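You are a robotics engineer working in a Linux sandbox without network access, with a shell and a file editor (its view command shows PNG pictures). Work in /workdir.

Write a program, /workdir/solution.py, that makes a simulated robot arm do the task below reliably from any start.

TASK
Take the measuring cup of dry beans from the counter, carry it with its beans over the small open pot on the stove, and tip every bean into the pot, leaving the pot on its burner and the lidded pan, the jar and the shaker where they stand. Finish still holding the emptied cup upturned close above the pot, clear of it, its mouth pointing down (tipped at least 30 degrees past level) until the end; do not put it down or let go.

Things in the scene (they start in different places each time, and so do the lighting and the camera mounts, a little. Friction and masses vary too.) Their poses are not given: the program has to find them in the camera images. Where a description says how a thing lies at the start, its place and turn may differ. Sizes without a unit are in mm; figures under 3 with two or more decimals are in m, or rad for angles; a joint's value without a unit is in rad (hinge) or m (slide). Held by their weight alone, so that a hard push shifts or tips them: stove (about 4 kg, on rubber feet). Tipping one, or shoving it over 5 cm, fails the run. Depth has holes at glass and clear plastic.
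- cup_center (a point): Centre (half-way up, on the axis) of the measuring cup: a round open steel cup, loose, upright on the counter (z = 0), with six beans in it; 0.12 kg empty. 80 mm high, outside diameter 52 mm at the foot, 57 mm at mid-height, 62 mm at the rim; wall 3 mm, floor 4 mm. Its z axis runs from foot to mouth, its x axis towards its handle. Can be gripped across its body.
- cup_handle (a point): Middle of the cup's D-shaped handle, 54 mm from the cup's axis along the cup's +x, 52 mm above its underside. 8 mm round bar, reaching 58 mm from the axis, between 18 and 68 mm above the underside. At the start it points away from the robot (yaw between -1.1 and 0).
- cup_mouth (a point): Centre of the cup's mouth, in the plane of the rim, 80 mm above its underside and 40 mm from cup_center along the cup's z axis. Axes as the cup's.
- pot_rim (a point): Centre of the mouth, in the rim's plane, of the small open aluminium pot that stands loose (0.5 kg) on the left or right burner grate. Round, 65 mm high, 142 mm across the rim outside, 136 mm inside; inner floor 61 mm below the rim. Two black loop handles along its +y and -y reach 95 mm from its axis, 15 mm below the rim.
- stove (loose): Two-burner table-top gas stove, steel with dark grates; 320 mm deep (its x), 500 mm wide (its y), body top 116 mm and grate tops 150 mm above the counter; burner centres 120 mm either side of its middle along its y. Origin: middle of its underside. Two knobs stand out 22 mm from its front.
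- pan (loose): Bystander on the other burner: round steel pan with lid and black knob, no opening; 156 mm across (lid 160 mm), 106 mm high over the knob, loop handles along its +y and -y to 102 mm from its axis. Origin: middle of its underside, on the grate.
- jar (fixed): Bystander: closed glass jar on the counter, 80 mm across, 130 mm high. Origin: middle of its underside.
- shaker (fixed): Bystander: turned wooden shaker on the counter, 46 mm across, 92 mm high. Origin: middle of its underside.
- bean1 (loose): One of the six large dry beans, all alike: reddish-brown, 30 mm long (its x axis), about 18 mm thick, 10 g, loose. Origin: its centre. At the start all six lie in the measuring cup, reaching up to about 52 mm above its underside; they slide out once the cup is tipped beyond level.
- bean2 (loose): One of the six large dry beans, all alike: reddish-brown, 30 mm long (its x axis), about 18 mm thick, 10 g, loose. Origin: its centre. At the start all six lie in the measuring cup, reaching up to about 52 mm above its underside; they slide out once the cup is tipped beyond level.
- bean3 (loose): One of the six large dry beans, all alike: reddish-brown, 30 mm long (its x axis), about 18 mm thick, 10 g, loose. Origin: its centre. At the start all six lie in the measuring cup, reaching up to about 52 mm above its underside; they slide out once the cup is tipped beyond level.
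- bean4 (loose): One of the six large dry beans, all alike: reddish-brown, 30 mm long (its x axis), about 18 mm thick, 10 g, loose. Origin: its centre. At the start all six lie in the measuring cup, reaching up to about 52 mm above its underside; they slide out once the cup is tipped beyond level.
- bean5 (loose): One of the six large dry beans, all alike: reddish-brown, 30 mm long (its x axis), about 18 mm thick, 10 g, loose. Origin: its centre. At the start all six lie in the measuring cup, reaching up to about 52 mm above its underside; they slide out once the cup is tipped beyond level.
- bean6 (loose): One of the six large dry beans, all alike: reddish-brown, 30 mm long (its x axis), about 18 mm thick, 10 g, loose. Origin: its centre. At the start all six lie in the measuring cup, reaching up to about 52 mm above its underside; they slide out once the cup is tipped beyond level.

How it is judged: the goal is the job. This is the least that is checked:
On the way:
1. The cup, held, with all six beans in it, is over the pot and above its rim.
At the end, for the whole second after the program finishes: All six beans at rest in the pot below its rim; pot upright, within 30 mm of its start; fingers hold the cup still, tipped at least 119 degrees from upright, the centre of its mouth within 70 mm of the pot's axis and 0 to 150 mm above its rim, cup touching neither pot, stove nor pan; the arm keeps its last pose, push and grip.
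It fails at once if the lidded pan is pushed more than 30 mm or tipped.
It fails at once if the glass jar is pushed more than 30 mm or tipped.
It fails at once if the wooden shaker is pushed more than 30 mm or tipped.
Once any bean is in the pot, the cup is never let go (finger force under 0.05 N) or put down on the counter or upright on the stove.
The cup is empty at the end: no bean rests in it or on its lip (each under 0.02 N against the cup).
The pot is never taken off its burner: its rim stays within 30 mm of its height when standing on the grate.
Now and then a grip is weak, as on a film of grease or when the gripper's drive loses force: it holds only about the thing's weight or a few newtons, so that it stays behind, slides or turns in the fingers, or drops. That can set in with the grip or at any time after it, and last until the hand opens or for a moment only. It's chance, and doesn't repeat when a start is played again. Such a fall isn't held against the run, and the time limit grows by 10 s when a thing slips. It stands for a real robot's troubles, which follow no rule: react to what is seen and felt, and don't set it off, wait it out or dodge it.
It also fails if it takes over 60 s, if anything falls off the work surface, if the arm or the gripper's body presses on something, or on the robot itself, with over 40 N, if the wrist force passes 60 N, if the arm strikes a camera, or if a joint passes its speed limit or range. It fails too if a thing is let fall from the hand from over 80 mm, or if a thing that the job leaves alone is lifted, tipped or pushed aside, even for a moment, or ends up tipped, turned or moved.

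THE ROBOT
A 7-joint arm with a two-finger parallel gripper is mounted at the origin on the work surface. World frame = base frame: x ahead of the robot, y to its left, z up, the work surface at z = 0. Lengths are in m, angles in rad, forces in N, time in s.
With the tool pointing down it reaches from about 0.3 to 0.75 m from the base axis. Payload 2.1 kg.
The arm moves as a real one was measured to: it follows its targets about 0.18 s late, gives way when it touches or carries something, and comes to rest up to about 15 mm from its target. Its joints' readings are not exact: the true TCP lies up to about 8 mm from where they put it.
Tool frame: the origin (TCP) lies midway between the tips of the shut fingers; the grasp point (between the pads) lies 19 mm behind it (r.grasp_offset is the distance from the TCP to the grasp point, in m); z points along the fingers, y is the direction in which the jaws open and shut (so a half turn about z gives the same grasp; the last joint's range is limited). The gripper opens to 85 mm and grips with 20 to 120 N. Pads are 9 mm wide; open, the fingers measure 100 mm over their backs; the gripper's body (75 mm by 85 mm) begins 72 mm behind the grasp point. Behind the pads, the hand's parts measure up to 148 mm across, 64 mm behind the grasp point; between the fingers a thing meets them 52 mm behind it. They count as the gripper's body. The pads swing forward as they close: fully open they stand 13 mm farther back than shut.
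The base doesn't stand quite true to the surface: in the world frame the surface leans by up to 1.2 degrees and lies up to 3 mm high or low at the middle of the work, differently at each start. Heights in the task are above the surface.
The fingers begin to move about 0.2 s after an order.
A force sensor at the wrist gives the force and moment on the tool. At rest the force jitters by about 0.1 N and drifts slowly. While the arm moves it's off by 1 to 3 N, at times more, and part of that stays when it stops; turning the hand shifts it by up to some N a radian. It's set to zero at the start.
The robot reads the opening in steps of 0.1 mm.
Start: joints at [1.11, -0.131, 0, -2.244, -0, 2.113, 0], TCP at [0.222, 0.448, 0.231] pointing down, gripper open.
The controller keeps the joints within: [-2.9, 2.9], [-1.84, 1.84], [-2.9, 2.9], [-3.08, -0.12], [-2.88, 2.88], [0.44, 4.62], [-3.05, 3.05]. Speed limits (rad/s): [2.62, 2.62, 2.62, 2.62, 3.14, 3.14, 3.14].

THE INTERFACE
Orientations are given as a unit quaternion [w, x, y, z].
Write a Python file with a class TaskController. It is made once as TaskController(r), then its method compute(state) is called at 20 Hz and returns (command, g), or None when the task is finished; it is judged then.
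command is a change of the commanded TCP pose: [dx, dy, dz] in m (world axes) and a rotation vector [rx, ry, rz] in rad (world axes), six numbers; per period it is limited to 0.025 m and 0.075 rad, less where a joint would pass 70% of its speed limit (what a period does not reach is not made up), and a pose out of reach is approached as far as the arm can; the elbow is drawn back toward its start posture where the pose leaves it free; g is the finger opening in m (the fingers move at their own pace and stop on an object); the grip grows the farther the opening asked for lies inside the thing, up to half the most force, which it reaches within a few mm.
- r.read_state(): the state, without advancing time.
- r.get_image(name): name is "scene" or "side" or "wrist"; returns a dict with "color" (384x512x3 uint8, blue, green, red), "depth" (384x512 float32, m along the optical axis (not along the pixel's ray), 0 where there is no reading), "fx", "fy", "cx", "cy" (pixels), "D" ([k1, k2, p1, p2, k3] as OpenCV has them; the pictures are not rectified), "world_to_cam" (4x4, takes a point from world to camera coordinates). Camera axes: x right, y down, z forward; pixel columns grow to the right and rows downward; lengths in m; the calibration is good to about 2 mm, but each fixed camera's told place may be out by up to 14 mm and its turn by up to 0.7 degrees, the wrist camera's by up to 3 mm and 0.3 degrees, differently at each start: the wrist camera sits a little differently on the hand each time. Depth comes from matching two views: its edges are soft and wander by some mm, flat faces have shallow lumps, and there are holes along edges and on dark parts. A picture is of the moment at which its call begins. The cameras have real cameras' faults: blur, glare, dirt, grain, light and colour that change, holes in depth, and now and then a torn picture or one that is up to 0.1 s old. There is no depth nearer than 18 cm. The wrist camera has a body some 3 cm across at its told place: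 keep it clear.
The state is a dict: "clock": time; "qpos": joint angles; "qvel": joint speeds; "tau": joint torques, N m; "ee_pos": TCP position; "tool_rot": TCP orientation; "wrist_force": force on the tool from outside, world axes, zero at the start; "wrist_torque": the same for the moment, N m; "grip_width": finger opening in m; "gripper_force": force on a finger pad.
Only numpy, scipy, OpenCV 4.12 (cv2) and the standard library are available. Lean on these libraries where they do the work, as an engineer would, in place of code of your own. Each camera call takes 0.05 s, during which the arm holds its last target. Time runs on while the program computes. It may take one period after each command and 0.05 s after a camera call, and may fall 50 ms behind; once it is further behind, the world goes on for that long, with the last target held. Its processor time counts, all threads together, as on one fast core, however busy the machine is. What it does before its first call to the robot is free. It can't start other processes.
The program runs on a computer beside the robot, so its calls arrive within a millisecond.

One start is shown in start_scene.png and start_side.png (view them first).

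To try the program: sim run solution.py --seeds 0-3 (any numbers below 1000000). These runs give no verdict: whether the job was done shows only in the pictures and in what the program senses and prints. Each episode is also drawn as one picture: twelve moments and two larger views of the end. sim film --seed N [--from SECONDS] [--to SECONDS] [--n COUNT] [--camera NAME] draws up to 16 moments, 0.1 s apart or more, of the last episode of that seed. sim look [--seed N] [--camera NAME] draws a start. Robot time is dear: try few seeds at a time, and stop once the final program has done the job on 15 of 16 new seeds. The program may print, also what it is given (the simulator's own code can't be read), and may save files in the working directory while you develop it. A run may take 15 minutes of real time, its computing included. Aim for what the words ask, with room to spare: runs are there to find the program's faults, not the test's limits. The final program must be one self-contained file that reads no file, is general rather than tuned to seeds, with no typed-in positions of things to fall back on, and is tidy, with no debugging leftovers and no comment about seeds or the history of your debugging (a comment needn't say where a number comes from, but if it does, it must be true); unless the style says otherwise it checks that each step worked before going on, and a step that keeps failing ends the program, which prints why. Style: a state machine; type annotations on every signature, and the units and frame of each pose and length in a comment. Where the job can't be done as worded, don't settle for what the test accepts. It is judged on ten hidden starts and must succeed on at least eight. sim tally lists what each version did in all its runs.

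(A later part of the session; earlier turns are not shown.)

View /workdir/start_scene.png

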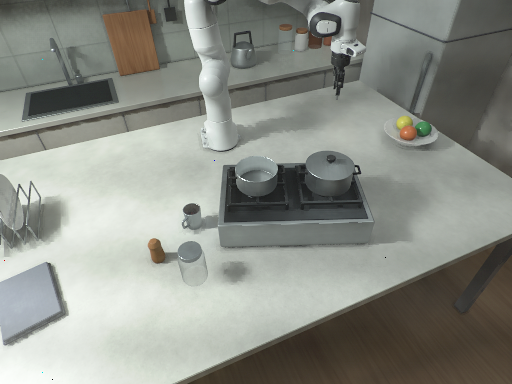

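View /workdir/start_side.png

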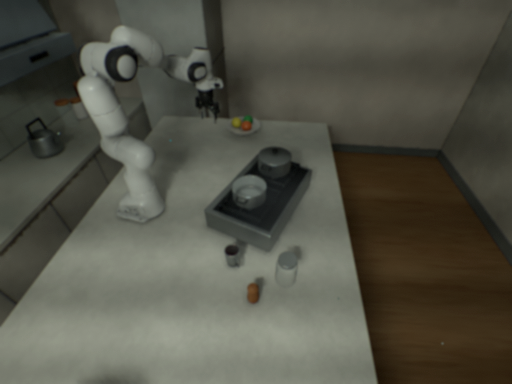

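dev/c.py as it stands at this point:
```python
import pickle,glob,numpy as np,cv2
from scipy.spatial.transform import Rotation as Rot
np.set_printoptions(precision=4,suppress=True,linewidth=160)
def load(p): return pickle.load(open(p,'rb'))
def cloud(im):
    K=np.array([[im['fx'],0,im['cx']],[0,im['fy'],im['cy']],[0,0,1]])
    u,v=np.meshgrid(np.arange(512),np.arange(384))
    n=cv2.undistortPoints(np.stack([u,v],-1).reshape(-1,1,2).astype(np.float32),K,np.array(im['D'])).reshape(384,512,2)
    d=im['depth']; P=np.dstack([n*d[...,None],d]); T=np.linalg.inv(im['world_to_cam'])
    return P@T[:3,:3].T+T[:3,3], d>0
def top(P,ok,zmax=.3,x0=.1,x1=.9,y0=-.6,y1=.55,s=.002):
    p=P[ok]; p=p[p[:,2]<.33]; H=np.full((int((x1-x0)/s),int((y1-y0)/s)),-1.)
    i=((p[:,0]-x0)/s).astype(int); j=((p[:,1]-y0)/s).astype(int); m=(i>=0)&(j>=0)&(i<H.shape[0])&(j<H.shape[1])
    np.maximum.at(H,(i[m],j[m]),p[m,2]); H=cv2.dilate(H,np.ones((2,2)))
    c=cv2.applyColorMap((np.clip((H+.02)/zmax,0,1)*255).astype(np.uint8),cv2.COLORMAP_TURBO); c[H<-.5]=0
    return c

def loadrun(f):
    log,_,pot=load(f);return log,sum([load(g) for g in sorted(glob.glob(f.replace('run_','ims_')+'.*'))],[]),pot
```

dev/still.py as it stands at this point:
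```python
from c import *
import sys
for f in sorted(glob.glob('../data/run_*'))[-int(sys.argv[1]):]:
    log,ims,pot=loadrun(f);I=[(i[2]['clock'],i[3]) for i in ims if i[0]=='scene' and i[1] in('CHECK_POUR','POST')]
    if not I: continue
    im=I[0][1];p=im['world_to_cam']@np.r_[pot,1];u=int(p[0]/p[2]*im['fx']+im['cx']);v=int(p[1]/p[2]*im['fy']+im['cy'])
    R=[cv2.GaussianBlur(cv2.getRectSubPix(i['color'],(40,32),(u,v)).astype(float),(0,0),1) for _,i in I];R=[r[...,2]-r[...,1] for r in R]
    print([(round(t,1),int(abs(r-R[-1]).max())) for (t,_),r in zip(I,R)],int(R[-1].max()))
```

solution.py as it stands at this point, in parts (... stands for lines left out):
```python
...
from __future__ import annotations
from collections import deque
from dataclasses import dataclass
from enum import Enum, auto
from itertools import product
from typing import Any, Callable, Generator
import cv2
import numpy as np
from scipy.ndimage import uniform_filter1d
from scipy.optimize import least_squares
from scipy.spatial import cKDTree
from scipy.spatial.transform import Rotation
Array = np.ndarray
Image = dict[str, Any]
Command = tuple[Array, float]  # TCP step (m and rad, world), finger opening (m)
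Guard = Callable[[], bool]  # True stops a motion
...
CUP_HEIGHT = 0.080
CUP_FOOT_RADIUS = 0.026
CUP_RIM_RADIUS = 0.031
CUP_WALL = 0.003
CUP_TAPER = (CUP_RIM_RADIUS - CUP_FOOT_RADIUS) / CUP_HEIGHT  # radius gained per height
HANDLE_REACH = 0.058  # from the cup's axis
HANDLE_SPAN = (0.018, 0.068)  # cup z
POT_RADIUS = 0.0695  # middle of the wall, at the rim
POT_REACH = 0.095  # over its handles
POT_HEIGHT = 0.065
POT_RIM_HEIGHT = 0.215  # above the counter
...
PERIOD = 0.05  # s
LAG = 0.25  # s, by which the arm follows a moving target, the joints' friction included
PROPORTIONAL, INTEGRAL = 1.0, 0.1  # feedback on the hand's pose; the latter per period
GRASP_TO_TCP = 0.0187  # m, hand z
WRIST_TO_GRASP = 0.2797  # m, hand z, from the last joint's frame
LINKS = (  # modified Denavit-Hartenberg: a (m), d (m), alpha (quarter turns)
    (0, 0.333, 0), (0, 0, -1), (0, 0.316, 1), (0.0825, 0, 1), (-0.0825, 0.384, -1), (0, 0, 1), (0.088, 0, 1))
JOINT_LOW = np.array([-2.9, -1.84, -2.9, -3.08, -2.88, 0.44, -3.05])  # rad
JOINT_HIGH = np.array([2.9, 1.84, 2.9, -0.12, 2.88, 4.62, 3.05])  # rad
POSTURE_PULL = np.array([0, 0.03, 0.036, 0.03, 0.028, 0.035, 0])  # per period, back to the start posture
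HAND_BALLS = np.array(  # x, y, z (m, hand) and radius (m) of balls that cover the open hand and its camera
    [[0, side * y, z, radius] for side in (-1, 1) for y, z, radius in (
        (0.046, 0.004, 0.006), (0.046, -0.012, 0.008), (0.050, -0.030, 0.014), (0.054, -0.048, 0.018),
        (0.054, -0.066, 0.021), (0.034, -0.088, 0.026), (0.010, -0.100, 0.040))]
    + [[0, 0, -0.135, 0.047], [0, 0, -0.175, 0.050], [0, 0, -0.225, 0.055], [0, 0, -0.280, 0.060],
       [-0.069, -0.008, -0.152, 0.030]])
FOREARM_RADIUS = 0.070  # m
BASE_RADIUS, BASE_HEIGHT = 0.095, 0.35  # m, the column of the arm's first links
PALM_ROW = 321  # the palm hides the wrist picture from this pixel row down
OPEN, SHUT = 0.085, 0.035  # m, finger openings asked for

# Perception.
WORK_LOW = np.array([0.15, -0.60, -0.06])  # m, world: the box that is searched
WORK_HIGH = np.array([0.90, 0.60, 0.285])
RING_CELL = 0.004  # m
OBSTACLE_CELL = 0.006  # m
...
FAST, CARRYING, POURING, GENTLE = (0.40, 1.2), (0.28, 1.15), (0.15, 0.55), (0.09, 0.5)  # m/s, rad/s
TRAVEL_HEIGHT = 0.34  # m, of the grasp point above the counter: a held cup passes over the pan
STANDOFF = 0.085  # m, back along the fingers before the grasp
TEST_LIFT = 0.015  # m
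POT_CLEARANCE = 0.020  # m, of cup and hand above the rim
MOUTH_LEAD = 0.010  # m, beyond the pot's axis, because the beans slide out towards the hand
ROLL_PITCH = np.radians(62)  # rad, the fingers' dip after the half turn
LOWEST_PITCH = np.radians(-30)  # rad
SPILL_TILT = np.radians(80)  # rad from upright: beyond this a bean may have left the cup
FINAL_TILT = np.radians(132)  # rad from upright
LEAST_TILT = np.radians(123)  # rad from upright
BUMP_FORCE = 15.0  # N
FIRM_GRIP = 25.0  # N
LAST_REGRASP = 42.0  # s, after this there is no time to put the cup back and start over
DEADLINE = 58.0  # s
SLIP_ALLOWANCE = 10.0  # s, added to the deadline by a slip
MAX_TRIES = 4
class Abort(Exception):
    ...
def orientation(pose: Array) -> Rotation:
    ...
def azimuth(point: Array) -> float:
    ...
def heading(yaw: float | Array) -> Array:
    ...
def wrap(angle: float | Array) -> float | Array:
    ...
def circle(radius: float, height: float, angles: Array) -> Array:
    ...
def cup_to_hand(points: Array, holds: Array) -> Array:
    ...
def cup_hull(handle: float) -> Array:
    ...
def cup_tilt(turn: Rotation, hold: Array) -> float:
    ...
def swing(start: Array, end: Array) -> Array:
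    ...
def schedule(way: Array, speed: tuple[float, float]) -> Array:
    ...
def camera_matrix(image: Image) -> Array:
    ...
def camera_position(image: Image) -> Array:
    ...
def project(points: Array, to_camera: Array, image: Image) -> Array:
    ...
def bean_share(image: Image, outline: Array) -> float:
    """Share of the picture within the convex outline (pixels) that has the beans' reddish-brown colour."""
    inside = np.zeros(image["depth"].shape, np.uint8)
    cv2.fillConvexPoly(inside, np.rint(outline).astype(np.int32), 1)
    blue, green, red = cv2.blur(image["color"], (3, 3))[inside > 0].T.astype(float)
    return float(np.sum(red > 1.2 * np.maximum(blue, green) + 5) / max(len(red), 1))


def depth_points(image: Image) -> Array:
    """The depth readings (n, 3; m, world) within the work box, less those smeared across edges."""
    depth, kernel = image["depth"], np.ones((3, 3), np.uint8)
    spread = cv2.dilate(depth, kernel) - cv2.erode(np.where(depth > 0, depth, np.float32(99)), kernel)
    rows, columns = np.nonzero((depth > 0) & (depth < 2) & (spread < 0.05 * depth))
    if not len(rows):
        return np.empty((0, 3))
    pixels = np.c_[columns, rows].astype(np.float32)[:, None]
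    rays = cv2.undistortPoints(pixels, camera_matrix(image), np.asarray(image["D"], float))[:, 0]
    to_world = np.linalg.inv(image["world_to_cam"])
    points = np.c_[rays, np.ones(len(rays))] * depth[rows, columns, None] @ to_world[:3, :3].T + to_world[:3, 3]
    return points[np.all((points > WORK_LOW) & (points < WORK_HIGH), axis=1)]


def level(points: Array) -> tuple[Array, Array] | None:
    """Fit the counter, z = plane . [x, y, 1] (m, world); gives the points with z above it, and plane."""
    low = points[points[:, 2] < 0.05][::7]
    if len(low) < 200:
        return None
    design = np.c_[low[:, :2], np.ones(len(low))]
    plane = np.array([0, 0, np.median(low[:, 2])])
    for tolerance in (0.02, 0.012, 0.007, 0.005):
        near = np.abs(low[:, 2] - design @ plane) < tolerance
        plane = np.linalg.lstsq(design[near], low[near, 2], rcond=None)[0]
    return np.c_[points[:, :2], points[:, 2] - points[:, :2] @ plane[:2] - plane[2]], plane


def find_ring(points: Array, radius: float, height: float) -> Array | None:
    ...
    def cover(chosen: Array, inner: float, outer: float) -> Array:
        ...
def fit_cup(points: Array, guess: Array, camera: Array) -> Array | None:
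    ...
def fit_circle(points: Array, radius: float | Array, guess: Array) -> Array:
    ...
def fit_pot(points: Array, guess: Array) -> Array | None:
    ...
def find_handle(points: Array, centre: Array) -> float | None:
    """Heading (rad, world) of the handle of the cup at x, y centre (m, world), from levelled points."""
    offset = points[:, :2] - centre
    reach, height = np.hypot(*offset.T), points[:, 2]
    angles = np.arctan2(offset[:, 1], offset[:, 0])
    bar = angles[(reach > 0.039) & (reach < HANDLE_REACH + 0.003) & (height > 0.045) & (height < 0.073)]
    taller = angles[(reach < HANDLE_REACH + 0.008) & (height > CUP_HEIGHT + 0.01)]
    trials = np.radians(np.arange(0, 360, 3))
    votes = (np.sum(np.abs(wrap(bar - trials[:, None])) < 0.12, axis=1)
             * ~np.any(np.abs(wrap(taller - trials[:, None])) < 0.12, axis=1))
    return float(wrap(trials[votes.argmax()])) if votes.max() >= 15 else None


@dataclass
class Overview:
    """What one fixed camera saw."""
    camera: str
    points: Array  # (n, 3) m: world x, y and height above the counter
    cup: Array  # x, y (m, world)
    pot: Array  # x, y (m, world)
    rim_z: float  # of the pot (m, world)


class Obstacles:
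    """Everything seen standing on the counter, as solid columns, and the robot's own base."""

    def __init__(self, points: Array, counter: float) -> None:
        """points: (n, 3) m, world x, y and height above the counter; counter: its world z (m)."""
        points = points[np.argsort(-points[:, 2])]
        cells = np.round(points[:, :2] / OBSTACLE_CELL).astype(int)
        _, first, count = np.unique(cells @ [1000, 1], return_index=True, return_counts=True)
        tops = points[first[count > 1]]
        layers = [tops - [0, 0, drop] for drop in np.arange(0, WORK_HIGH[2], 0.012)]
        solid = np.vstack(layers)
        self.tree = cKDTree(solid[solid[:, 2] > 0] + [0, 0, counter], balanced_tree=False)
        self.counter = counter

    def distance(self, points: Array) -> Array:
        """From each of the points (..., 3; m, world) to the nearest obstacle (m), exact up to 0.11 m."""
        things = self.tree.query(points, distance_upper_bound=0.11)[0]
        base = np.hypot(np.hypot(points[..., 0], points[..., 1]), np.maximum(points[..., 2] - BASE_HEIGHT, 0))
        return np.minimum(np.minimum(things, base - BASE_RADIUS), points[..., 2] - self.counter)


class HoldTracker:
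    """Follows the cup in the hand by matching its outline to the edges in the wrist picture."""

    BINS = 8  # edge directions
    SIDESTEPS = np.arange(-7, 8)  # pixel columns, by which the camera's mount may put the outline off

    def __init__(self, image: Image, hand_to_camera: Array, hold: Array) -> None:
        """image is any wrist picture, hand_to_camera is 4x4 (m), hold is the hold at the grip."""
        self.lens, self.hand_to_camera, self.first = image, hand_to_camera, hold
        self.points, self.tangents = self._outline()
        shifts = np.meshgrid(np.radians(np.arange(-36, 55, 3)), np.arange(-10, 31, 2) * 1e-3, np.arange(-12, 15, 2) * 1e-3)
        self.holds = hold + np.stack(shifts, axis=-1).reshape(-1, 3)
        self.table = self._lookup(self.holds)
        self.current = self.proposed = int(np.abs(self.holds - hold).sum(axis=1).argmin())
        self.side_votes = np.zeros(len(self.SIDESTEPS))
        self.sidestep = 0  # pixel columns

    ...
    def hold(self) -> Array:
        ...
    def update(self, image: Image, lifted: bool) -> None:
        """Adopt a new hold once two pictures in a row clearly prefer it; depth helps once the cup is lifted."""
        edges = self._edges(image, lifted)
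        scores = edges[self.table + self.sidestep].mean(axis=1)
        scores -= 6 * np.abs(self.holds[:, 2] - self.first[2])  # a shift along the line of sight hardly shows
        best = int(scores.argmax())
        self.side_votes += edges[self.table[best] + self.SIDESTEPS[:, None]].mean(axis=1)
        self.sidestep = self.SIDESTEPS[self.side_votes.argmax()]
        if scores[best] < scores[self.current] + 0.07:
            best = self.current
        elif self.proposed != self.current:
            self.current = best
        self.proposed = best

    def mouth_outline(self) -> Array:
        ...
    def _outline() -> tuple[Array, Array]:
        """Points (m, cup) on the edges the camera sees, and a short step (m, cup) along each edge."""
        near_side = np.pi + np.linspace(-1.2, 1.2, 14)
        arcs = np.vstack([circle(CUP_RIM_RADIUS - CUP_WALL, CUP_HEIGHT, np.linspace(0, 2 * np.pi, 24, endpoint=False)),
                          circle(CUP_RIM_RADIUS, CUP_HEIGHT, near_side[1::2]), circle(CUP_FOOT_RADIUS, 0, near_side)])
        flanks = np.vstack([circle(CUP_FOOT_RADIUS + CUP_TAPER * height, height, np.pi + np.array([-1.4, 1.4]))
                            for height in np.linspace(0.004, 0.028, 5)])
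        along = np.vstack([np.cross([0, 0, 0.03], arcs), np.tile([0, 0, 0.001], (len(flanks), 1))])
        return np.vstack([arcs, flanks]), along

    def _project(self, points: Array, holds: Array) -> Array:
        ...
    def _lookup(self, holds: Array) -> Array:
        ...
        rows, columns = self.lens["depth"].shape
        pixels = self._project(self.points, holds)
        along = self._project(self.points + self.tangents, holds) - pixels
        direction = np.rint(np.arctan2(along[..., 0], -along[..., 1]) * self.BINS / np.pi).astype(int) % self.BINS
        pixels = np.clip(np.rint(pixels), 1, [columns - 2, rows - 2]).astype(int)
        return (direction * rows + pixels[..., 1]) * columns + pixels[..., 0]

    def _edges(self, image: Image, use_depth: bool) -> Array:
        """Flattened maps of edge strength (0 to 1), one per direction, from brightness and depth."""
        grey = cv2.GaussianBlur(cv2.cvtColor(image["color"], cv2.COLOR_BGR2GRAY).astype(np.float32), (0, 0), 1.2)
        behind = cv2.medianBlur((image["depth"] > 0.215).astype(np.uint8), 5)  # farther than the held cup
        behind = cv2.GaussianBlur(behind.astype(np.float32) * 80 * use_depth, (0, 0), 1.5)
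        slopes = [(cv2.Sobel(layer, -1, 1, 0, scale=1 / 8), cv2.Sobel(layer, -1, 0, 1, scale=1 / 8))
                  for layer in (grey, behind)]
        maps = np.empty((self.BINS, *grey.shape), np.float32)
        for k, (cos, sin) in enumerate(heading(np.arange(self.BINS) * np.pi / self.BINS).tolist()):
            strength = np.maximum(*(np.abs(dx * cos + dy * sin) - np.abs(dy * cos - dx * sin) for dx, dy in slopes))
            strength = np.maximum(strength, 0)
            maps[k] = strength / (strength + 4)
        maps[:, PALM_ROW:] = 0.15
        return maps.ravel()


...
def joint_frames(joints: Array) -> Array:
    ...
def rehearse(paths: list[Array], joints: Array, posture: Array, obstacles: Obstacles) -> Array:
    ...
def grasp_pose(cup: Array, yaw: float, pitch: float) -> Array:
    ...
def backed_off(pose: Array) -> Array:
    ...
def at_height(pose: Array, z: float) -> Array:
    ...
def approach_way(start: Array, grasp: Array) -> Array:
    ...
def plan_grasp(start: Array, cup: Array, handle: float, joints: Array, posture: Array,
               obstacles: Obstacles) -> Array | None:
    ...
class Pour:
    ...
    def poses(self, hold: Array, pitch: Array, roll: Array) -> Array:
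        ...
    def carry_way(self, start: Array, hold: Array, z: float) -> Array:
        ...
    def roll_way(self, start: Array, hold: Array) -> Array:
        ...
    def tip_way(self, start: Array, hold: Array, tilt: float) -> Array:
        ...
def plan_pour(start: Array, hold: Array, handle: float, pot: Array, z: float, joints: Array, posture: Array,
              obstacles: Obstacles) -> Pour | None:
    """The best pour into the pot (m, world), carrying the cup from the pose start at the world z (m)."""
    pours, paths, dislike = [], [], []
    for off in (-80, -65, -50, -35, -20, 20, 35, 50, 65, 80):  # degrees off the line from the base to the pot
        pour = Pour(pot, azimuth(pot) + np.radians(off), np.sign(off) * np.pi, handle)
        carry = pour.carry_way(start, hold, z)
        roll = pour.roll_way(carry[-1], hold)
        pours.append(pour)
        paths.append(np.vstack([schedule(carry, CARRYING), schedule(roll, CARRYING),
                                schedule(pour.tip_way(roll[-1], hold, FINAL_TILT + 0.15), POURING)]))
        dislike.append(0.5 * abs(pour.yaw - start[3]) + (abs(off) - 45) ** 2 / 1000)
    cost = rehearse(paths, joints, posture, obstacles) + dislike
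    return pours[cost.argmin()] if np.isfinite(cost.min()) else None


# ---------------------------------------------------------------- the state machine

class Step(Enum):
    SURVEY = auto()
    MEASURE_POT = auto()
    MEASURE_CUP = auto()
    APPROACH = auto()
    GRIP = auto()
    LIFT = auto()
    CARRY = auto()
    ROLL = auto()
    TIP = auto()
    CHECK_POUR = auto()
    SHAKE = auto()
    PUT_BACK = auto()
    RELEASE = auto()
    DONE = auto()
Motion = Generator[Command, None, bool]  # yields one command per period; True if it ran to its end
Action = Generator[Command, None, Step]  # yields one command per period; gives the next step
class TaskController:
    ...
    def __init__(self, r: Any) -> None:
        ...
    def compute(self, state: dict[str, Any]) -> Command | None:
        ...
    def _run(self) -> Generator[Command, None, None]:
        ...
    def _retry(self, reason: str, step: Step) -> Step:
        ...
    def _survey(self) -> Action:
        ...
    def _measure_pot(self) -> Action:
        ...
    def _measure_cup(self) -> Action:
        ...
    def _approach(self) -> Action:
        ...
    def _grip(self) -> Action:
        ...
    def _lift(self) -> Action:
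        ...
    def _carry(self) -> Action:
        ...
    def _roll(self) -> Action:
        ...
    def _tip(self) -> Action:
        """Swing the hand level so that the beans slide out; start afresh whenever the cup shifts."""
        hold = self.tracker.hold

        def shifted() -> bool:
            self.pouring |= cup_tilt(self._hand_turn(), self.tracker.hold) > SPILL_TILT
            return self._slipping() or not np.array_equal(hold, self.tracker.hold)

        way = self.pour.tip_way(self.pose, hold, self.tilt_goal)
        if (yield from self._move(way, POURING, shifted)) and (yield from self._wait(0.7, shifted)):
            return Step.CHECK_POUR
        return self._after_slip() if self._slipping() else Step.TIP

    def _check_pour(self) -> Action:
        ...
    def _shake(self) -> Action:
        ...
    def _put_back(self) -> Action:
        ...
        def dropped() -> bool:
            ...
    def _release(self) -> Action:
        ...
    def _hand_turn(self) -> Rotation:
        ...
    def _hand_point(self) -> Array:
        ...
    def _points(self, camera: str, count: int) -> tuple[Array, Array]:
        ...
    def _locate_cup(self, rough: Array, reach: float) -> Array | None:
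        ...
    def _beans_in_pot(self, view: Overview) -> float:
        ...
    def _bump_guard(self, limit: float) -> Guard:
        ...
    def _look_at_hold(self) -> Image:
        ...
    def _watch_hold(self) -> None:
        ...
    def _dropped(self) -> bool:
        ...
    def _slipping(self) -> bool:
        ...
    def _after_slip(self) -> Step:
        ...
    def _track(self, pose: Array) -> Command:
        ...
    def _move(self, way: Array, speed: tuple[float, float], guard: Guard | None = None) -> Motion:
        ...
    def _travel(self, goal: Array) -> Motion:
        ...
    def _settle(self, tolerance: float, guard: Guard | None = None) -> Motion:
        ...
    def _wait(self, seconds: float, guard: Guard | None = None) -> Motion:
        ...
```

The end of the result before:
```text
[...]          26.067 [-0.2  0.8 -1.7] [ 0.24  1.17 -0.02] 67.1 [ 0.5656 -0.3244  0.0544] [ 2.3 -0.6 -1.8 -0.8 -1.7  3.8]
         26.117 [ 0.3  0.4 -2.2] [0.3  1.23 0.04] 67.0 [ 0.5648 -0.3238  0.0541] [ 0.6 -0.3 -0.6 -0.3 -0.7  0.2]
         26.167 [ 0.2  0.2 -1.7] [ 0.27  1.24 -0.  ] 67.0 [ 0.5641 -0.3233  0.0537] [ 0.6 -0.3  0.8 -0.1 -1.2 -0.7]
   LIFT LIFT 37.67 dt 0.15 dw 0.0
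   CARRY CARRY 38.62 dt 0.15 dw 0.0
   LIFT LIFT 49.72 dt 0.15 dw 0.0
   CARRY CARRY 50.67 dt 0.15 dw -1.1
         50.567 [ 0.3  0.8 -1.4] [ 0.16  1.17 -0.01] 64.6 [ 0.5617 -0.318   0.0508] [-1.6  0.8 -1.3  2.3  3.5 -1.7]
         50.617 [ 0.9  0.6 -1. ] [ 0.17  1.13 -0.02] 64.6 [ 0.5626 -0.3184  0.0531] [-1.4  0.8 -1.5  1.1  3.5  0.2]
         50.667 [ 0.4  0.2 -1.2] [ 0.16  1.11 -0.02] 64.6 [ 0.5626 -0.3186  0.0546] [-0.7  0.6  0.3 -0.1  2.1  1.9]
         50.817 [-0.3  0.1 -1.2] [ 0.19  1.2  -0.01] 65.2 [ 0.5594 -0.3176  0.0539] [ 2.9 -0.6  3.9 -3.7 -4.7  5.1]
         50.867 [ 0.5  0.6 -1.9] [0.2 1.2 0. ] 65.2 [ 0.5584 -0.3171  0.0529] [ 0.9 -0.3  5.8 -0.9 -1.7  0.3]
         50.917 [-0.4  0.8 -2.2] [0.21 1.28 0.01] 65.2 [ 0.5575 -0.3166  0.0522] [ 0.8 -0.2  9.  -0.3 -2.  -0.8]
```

```bash
cd /workdir; python3 - <<'E'
s=open('solution.py').read()
def rep(a,b):
    global s
    assert s.count(a)==1,(a,s.count(a)); s=s.replace(a,b)
rep("PALM_ROW = 321","PALM_ROW = 314")
rep("""        scores -= 6 * np.abs(self.holds[:, 2] - self.first[2])  # a shift along the line of sight hardly shows
""","""        scores -= np.abs(self.holds - self.first) @ self.DOUBT
        if lifted:
            scores += 0.25 * self._wall_agreement(image)
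""")
rep("""may put the outline off
""","""may put the outline off
    DOUBT = np.array([0.2, 2.0, 3.0])  # score lost per rad and m by which a hold differs from the first
""")
rep("np.arange(-10, 31, 2) * 1e-3, np.arange(-12, 15, 2) * 1e-3)","np.arange(-14, 31, 2) * 1e-3,\n                             np.arange(-12, 17, 2) * 1e-3)")
rep("""        near_side = np.pi + np.linspace(-1.2, 1.2, 14)
        arcs = np.vstack([circle(CUP_RIM_RADIUS - CUP_WALL, CUP_HEIGHT, np.linspace(0, 2 * np.pi, 24, endpoint=False)),
                          circle(CUP_RIM_RADIUS, CUP_HEIGHT, near_side[1::2]), circle(CUP_FOOT_RADIUS, 0, near_side)])""",
"""        near_side = np.pi + np.linspace(-1.2, 1.2, 15)
        arcs = np.vstack([circle(CUP_RIM_RADIUS - CUP_WALL, CUP_HEIGHT, np.pi + np.linspace(-1.5, 1.5, 21)),
                          circle(CUP_RIM_RADIUS, CUP_HEIGHT, near_side[1::2]), circle(CUP_FOOT_RADIUS, 0, near_side)])""")
rep('''    def _edges(self''','''    def _wall_agreement(self, image: Image) -> Array:
        """For each hold, how well (0 to 1) its wall meets the few depth readings there are on the cup."""
        depth = image["depth"]
        smooth = cv2.dilate(depth, np.ones((3, 3), np.uint8)) < 0.215
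        points = back_project(image, smooth & (depth > 0), self.hand_to_camera)
        points = points[np.abs(points[:, 1]) < CUP_RIM_RADIUS + 0.003]
        x, y, z = points[::len(points) // 60 + 1].T
        pitch, height, ahead = self.holds.T[..., None]
        sin, cos = np.sin(pitch), np.cos(pitch)
        off_wall = (np.hypot(x * sin + z * cos - ahead, y - self.sidestep * -0.18 / image["fx"])
                    - CUP_FOOT_RADIUS - CUP_TAPER * (x * cos - z * sin + height))
        return np.maximum(1 - np.abs(off_wall) / 0.005, 0).sum(axis=1) / max(len(x), 30)

    def _edges(self''')
a=s.index("def depth_points(");b=s.index("def level(")
s=s[:a]+'''def back_project(image: Image, chosen: Array, to_camera: Array) -> Array:
    """The chosen depth pixels as points (n, 3; m) in the frame that the 4x4 to_camera starts from."""
    rows, columns = np.nonzero(chosen)
    if not len(rows):
        return np.empty((0, 3))
    pixels = np.c_[columns, rows].astype(np.float32)[:, None]
    rays = cv2.undistortPoints(pixels, camera_matrix(image), np.asarray(image["D"], float))[:, 0]
    seen = np.c_[rays, np.ones(len(rays))] * image["depth"][rows, columns, None]
    return (seen - to_camera[:3, 3]) @ to_camera[:3, :3]


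def depth_points(image: Image) -> Array:
    """The depth readings (n, 3; m, world) within the work box, less those smeared across edges."""
    depth, kernel = image["depth"], np.ones((3, 3), np.uint8)
    spread = cv2.dilate(depth, kernel) - cv2.erode(np.where(depth > 0, depth, np.float32(99)), kernel)
    points = back_project(image, (depth > 0) & (depth < 2) & (spread < 0.05 * depth), image["world_to_cam"])
    return points[np.all((points > WORK_LOW) & (points < WORK_HIGH), axis=1)]


'''+s[b:]
rep("""y - self.sidestep * -0.18 / image["fx"])""","""y + self.sidestep * NEAREST_DEPTH / image["fx"])""")
rep("OPEN, SHUT =","NEAREST_DEPTH = 0.18  # m, that a camera reads\nBEHIND_CUP = 0.215  # m, a wrist depth beyond this is not on the held cup\nOPEN, SHUT =")
rep("np.uint8)) < 0.215","np.uint8)) < BEHIND_CUP")
rep("""> 0.215).astype(np.uint8), 5)  # farther than the held cup""","""> BEHIND_CUP).astype(np.uint8), 5)""")
rep("maps[:, PALM_ROW:] = 0.15","maps[:, PALM_ROW:] = 0.2")
open('solution.py','w').write(s)
E
cd dev; cat > rp.py <<'E'
import sys,time; sys.path.insert(0,'..')
from c import *
import solution as S
from multiprocessing import Pool
def go(f):
  if 'scout' in f:
    ims=[('wrist','GRIP' if t=='shut' else 'TIP',s,im) for t,s,im in load(f)[1][7:38]];h0=(.060,.014)
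  else: ims=loadrun(f)[1];h0=(.051,-.001)
  I=[i for i in ims if i[1] in('GRIP','LIFT','CARRY','ROLL','TIP','CHECK_POUR','PUT_BACK') and i[0]=='wrist'];out='';o=[];tm=0
  for _,n,s,im in I:
    if n=='GRIP':
        R=Rot.from_quat(s['tool_rot'],scalar_first=True);T=np.eye(4);T[:3,:3]=R.as_matrix();T[:3,3]=s['ee_pos']-R.apply([0,0,.0187])
        tr=S.HoldTracker(im,im['world_to_cam']@T,np.array([np.arcsin(-T[2,2]),*h0]));out+='\n  G';last=None;z0=s['ee_pos'][2]
    t=time.process_time();tr.update(im,s['ee_pos'][2]>z0+.05);tm=max(tm,time.process_time()-t);h=tuple(((tr.hold-tr.first)*[57.3,1e3,1e3]).round().astype(int).tolist())
    if h!=last: out+=f" {s['clock']:.1f}{h}";last=h
    v=(255*(im['color']/255.)**.6).astype(np.uint8)
    for u in tr._project(tr.points,tr.hold)+[tr.sidestep,0]: cv2.circle(v,tuple(np.rint(u).astype(int)),1,(0,200,0),-1)
    v=v[120:350,150:350].copy();cv2.putText(v,f"{s['clock']:.1f} {h}",(2,12),0,.42,(0,0,255));o.append(v)
  return f+f' {tm:.3f}'+out,np.vstack([o[len(o)//3],o[2*len(o)//3],o[-1]])
R=Pool(4).map(go,['../data/scout.pkl']+sorted(glob.glob('../data/run_*'))[-19:])
for r in R: print(r[0])
I=[r[1] for r in R];I+=[I[0]*0]*(-len(I)%10)
cv2.imwrite('../m.png',np.vstack([np.hstack(I[i:i+10]) for i in range(0,len(I),10)]))
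E
OMP_NUM_THREADS=1 python3 rp.py
```

View /workdir/m.png

```text
../data/scout.pkl 0.023
  G 10.8(0, 0, 0) 11.3(0, 4, 10) 22.4(15, 2, 6)
../data/run_1799220516.97.pkl 0.024
  G 11.1(0, 0, 0) 11.1(0, -2, 0) 17.7(0, 0, 4) 19.1(0, 0, 6) 22.2(3, 0, 6)
../data/run_1799220525.46.pkl 0.022
  G 11.3(0, 0, 0) 11.3(0, -2, 2) 24.2(0, -2, 4)
../data/run_1799220528.00.pkl 0.025
  G 10.2(0, 0, 0) 10.2(0, 2, 6) 11.8(-6, 0, 10) 15.0(-3, -2, 6) 20.9(0, 0, 8)
../data/run_1799220802.95.pkl 0.023
  G 9.9(0, 0, 0)
  G 34.0(0, 0, 0) 34.0(-3, 0, 6) 40.2(0, -2, 2) 44.0(0, 0, 8)
../data/run_1799220906.57.pkl 0.021
  G 10.6(0, 0, 0) 10.6(0, 0, 4) 20.7(0, 2, 8)
../data/run_1799220907.44.pkl 0.022
  G 10.3(0, 0, 0) 10.3(0, 2, 2) 16.9(3, 0, 0) 21.4(3, 2, 4)
../data/run_1799220909.24.pkl 0.020
  G 10.8(0, 0, 0) 10.8(0, -2, -2) 11.8(0, 0, 4) 22.6(6, -2, 4)
../data/run_1799220970.94.pkl 0.021
  G 10.7(0, 0, 0) 10.7(0, -4, 0)
  G 21.9(0, 0, 0) 21.9(0, -2, -2)
  G 33.0(0, 0, 0) 33.0(0, -2, -4)
  G 44.0(0, 0, 0) 44.0(3, -6, -6) 45.3(0, -2, 0) 50.9(0, 0, 4) 55.8(3, -2, 4)
../data/run_1799221011.03.pkl 0.023
  G 9.7(0, 0, 0) 9.7(0, 2, 6) 19.7(6, 0, 4) 21.1(3, -2, 12) 23.9(0, 0, 14)
../data/run_1799221077.84.pkl 0.023
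  G 10.9(0, 0, 0) 12.9(3, -2, 0)
  G 25.0(0, 0, 0) 25.3(0, 2, 4)
  G 37.7(0, 0, 0) 38.4(0, 2, 2)
  G 49.7(0, 0, 0) 50.4(0, 0, 2) 51.4(0, -4, 2) 58.0(-3, -2, 6) 64.3(-3, -2, 8)
```

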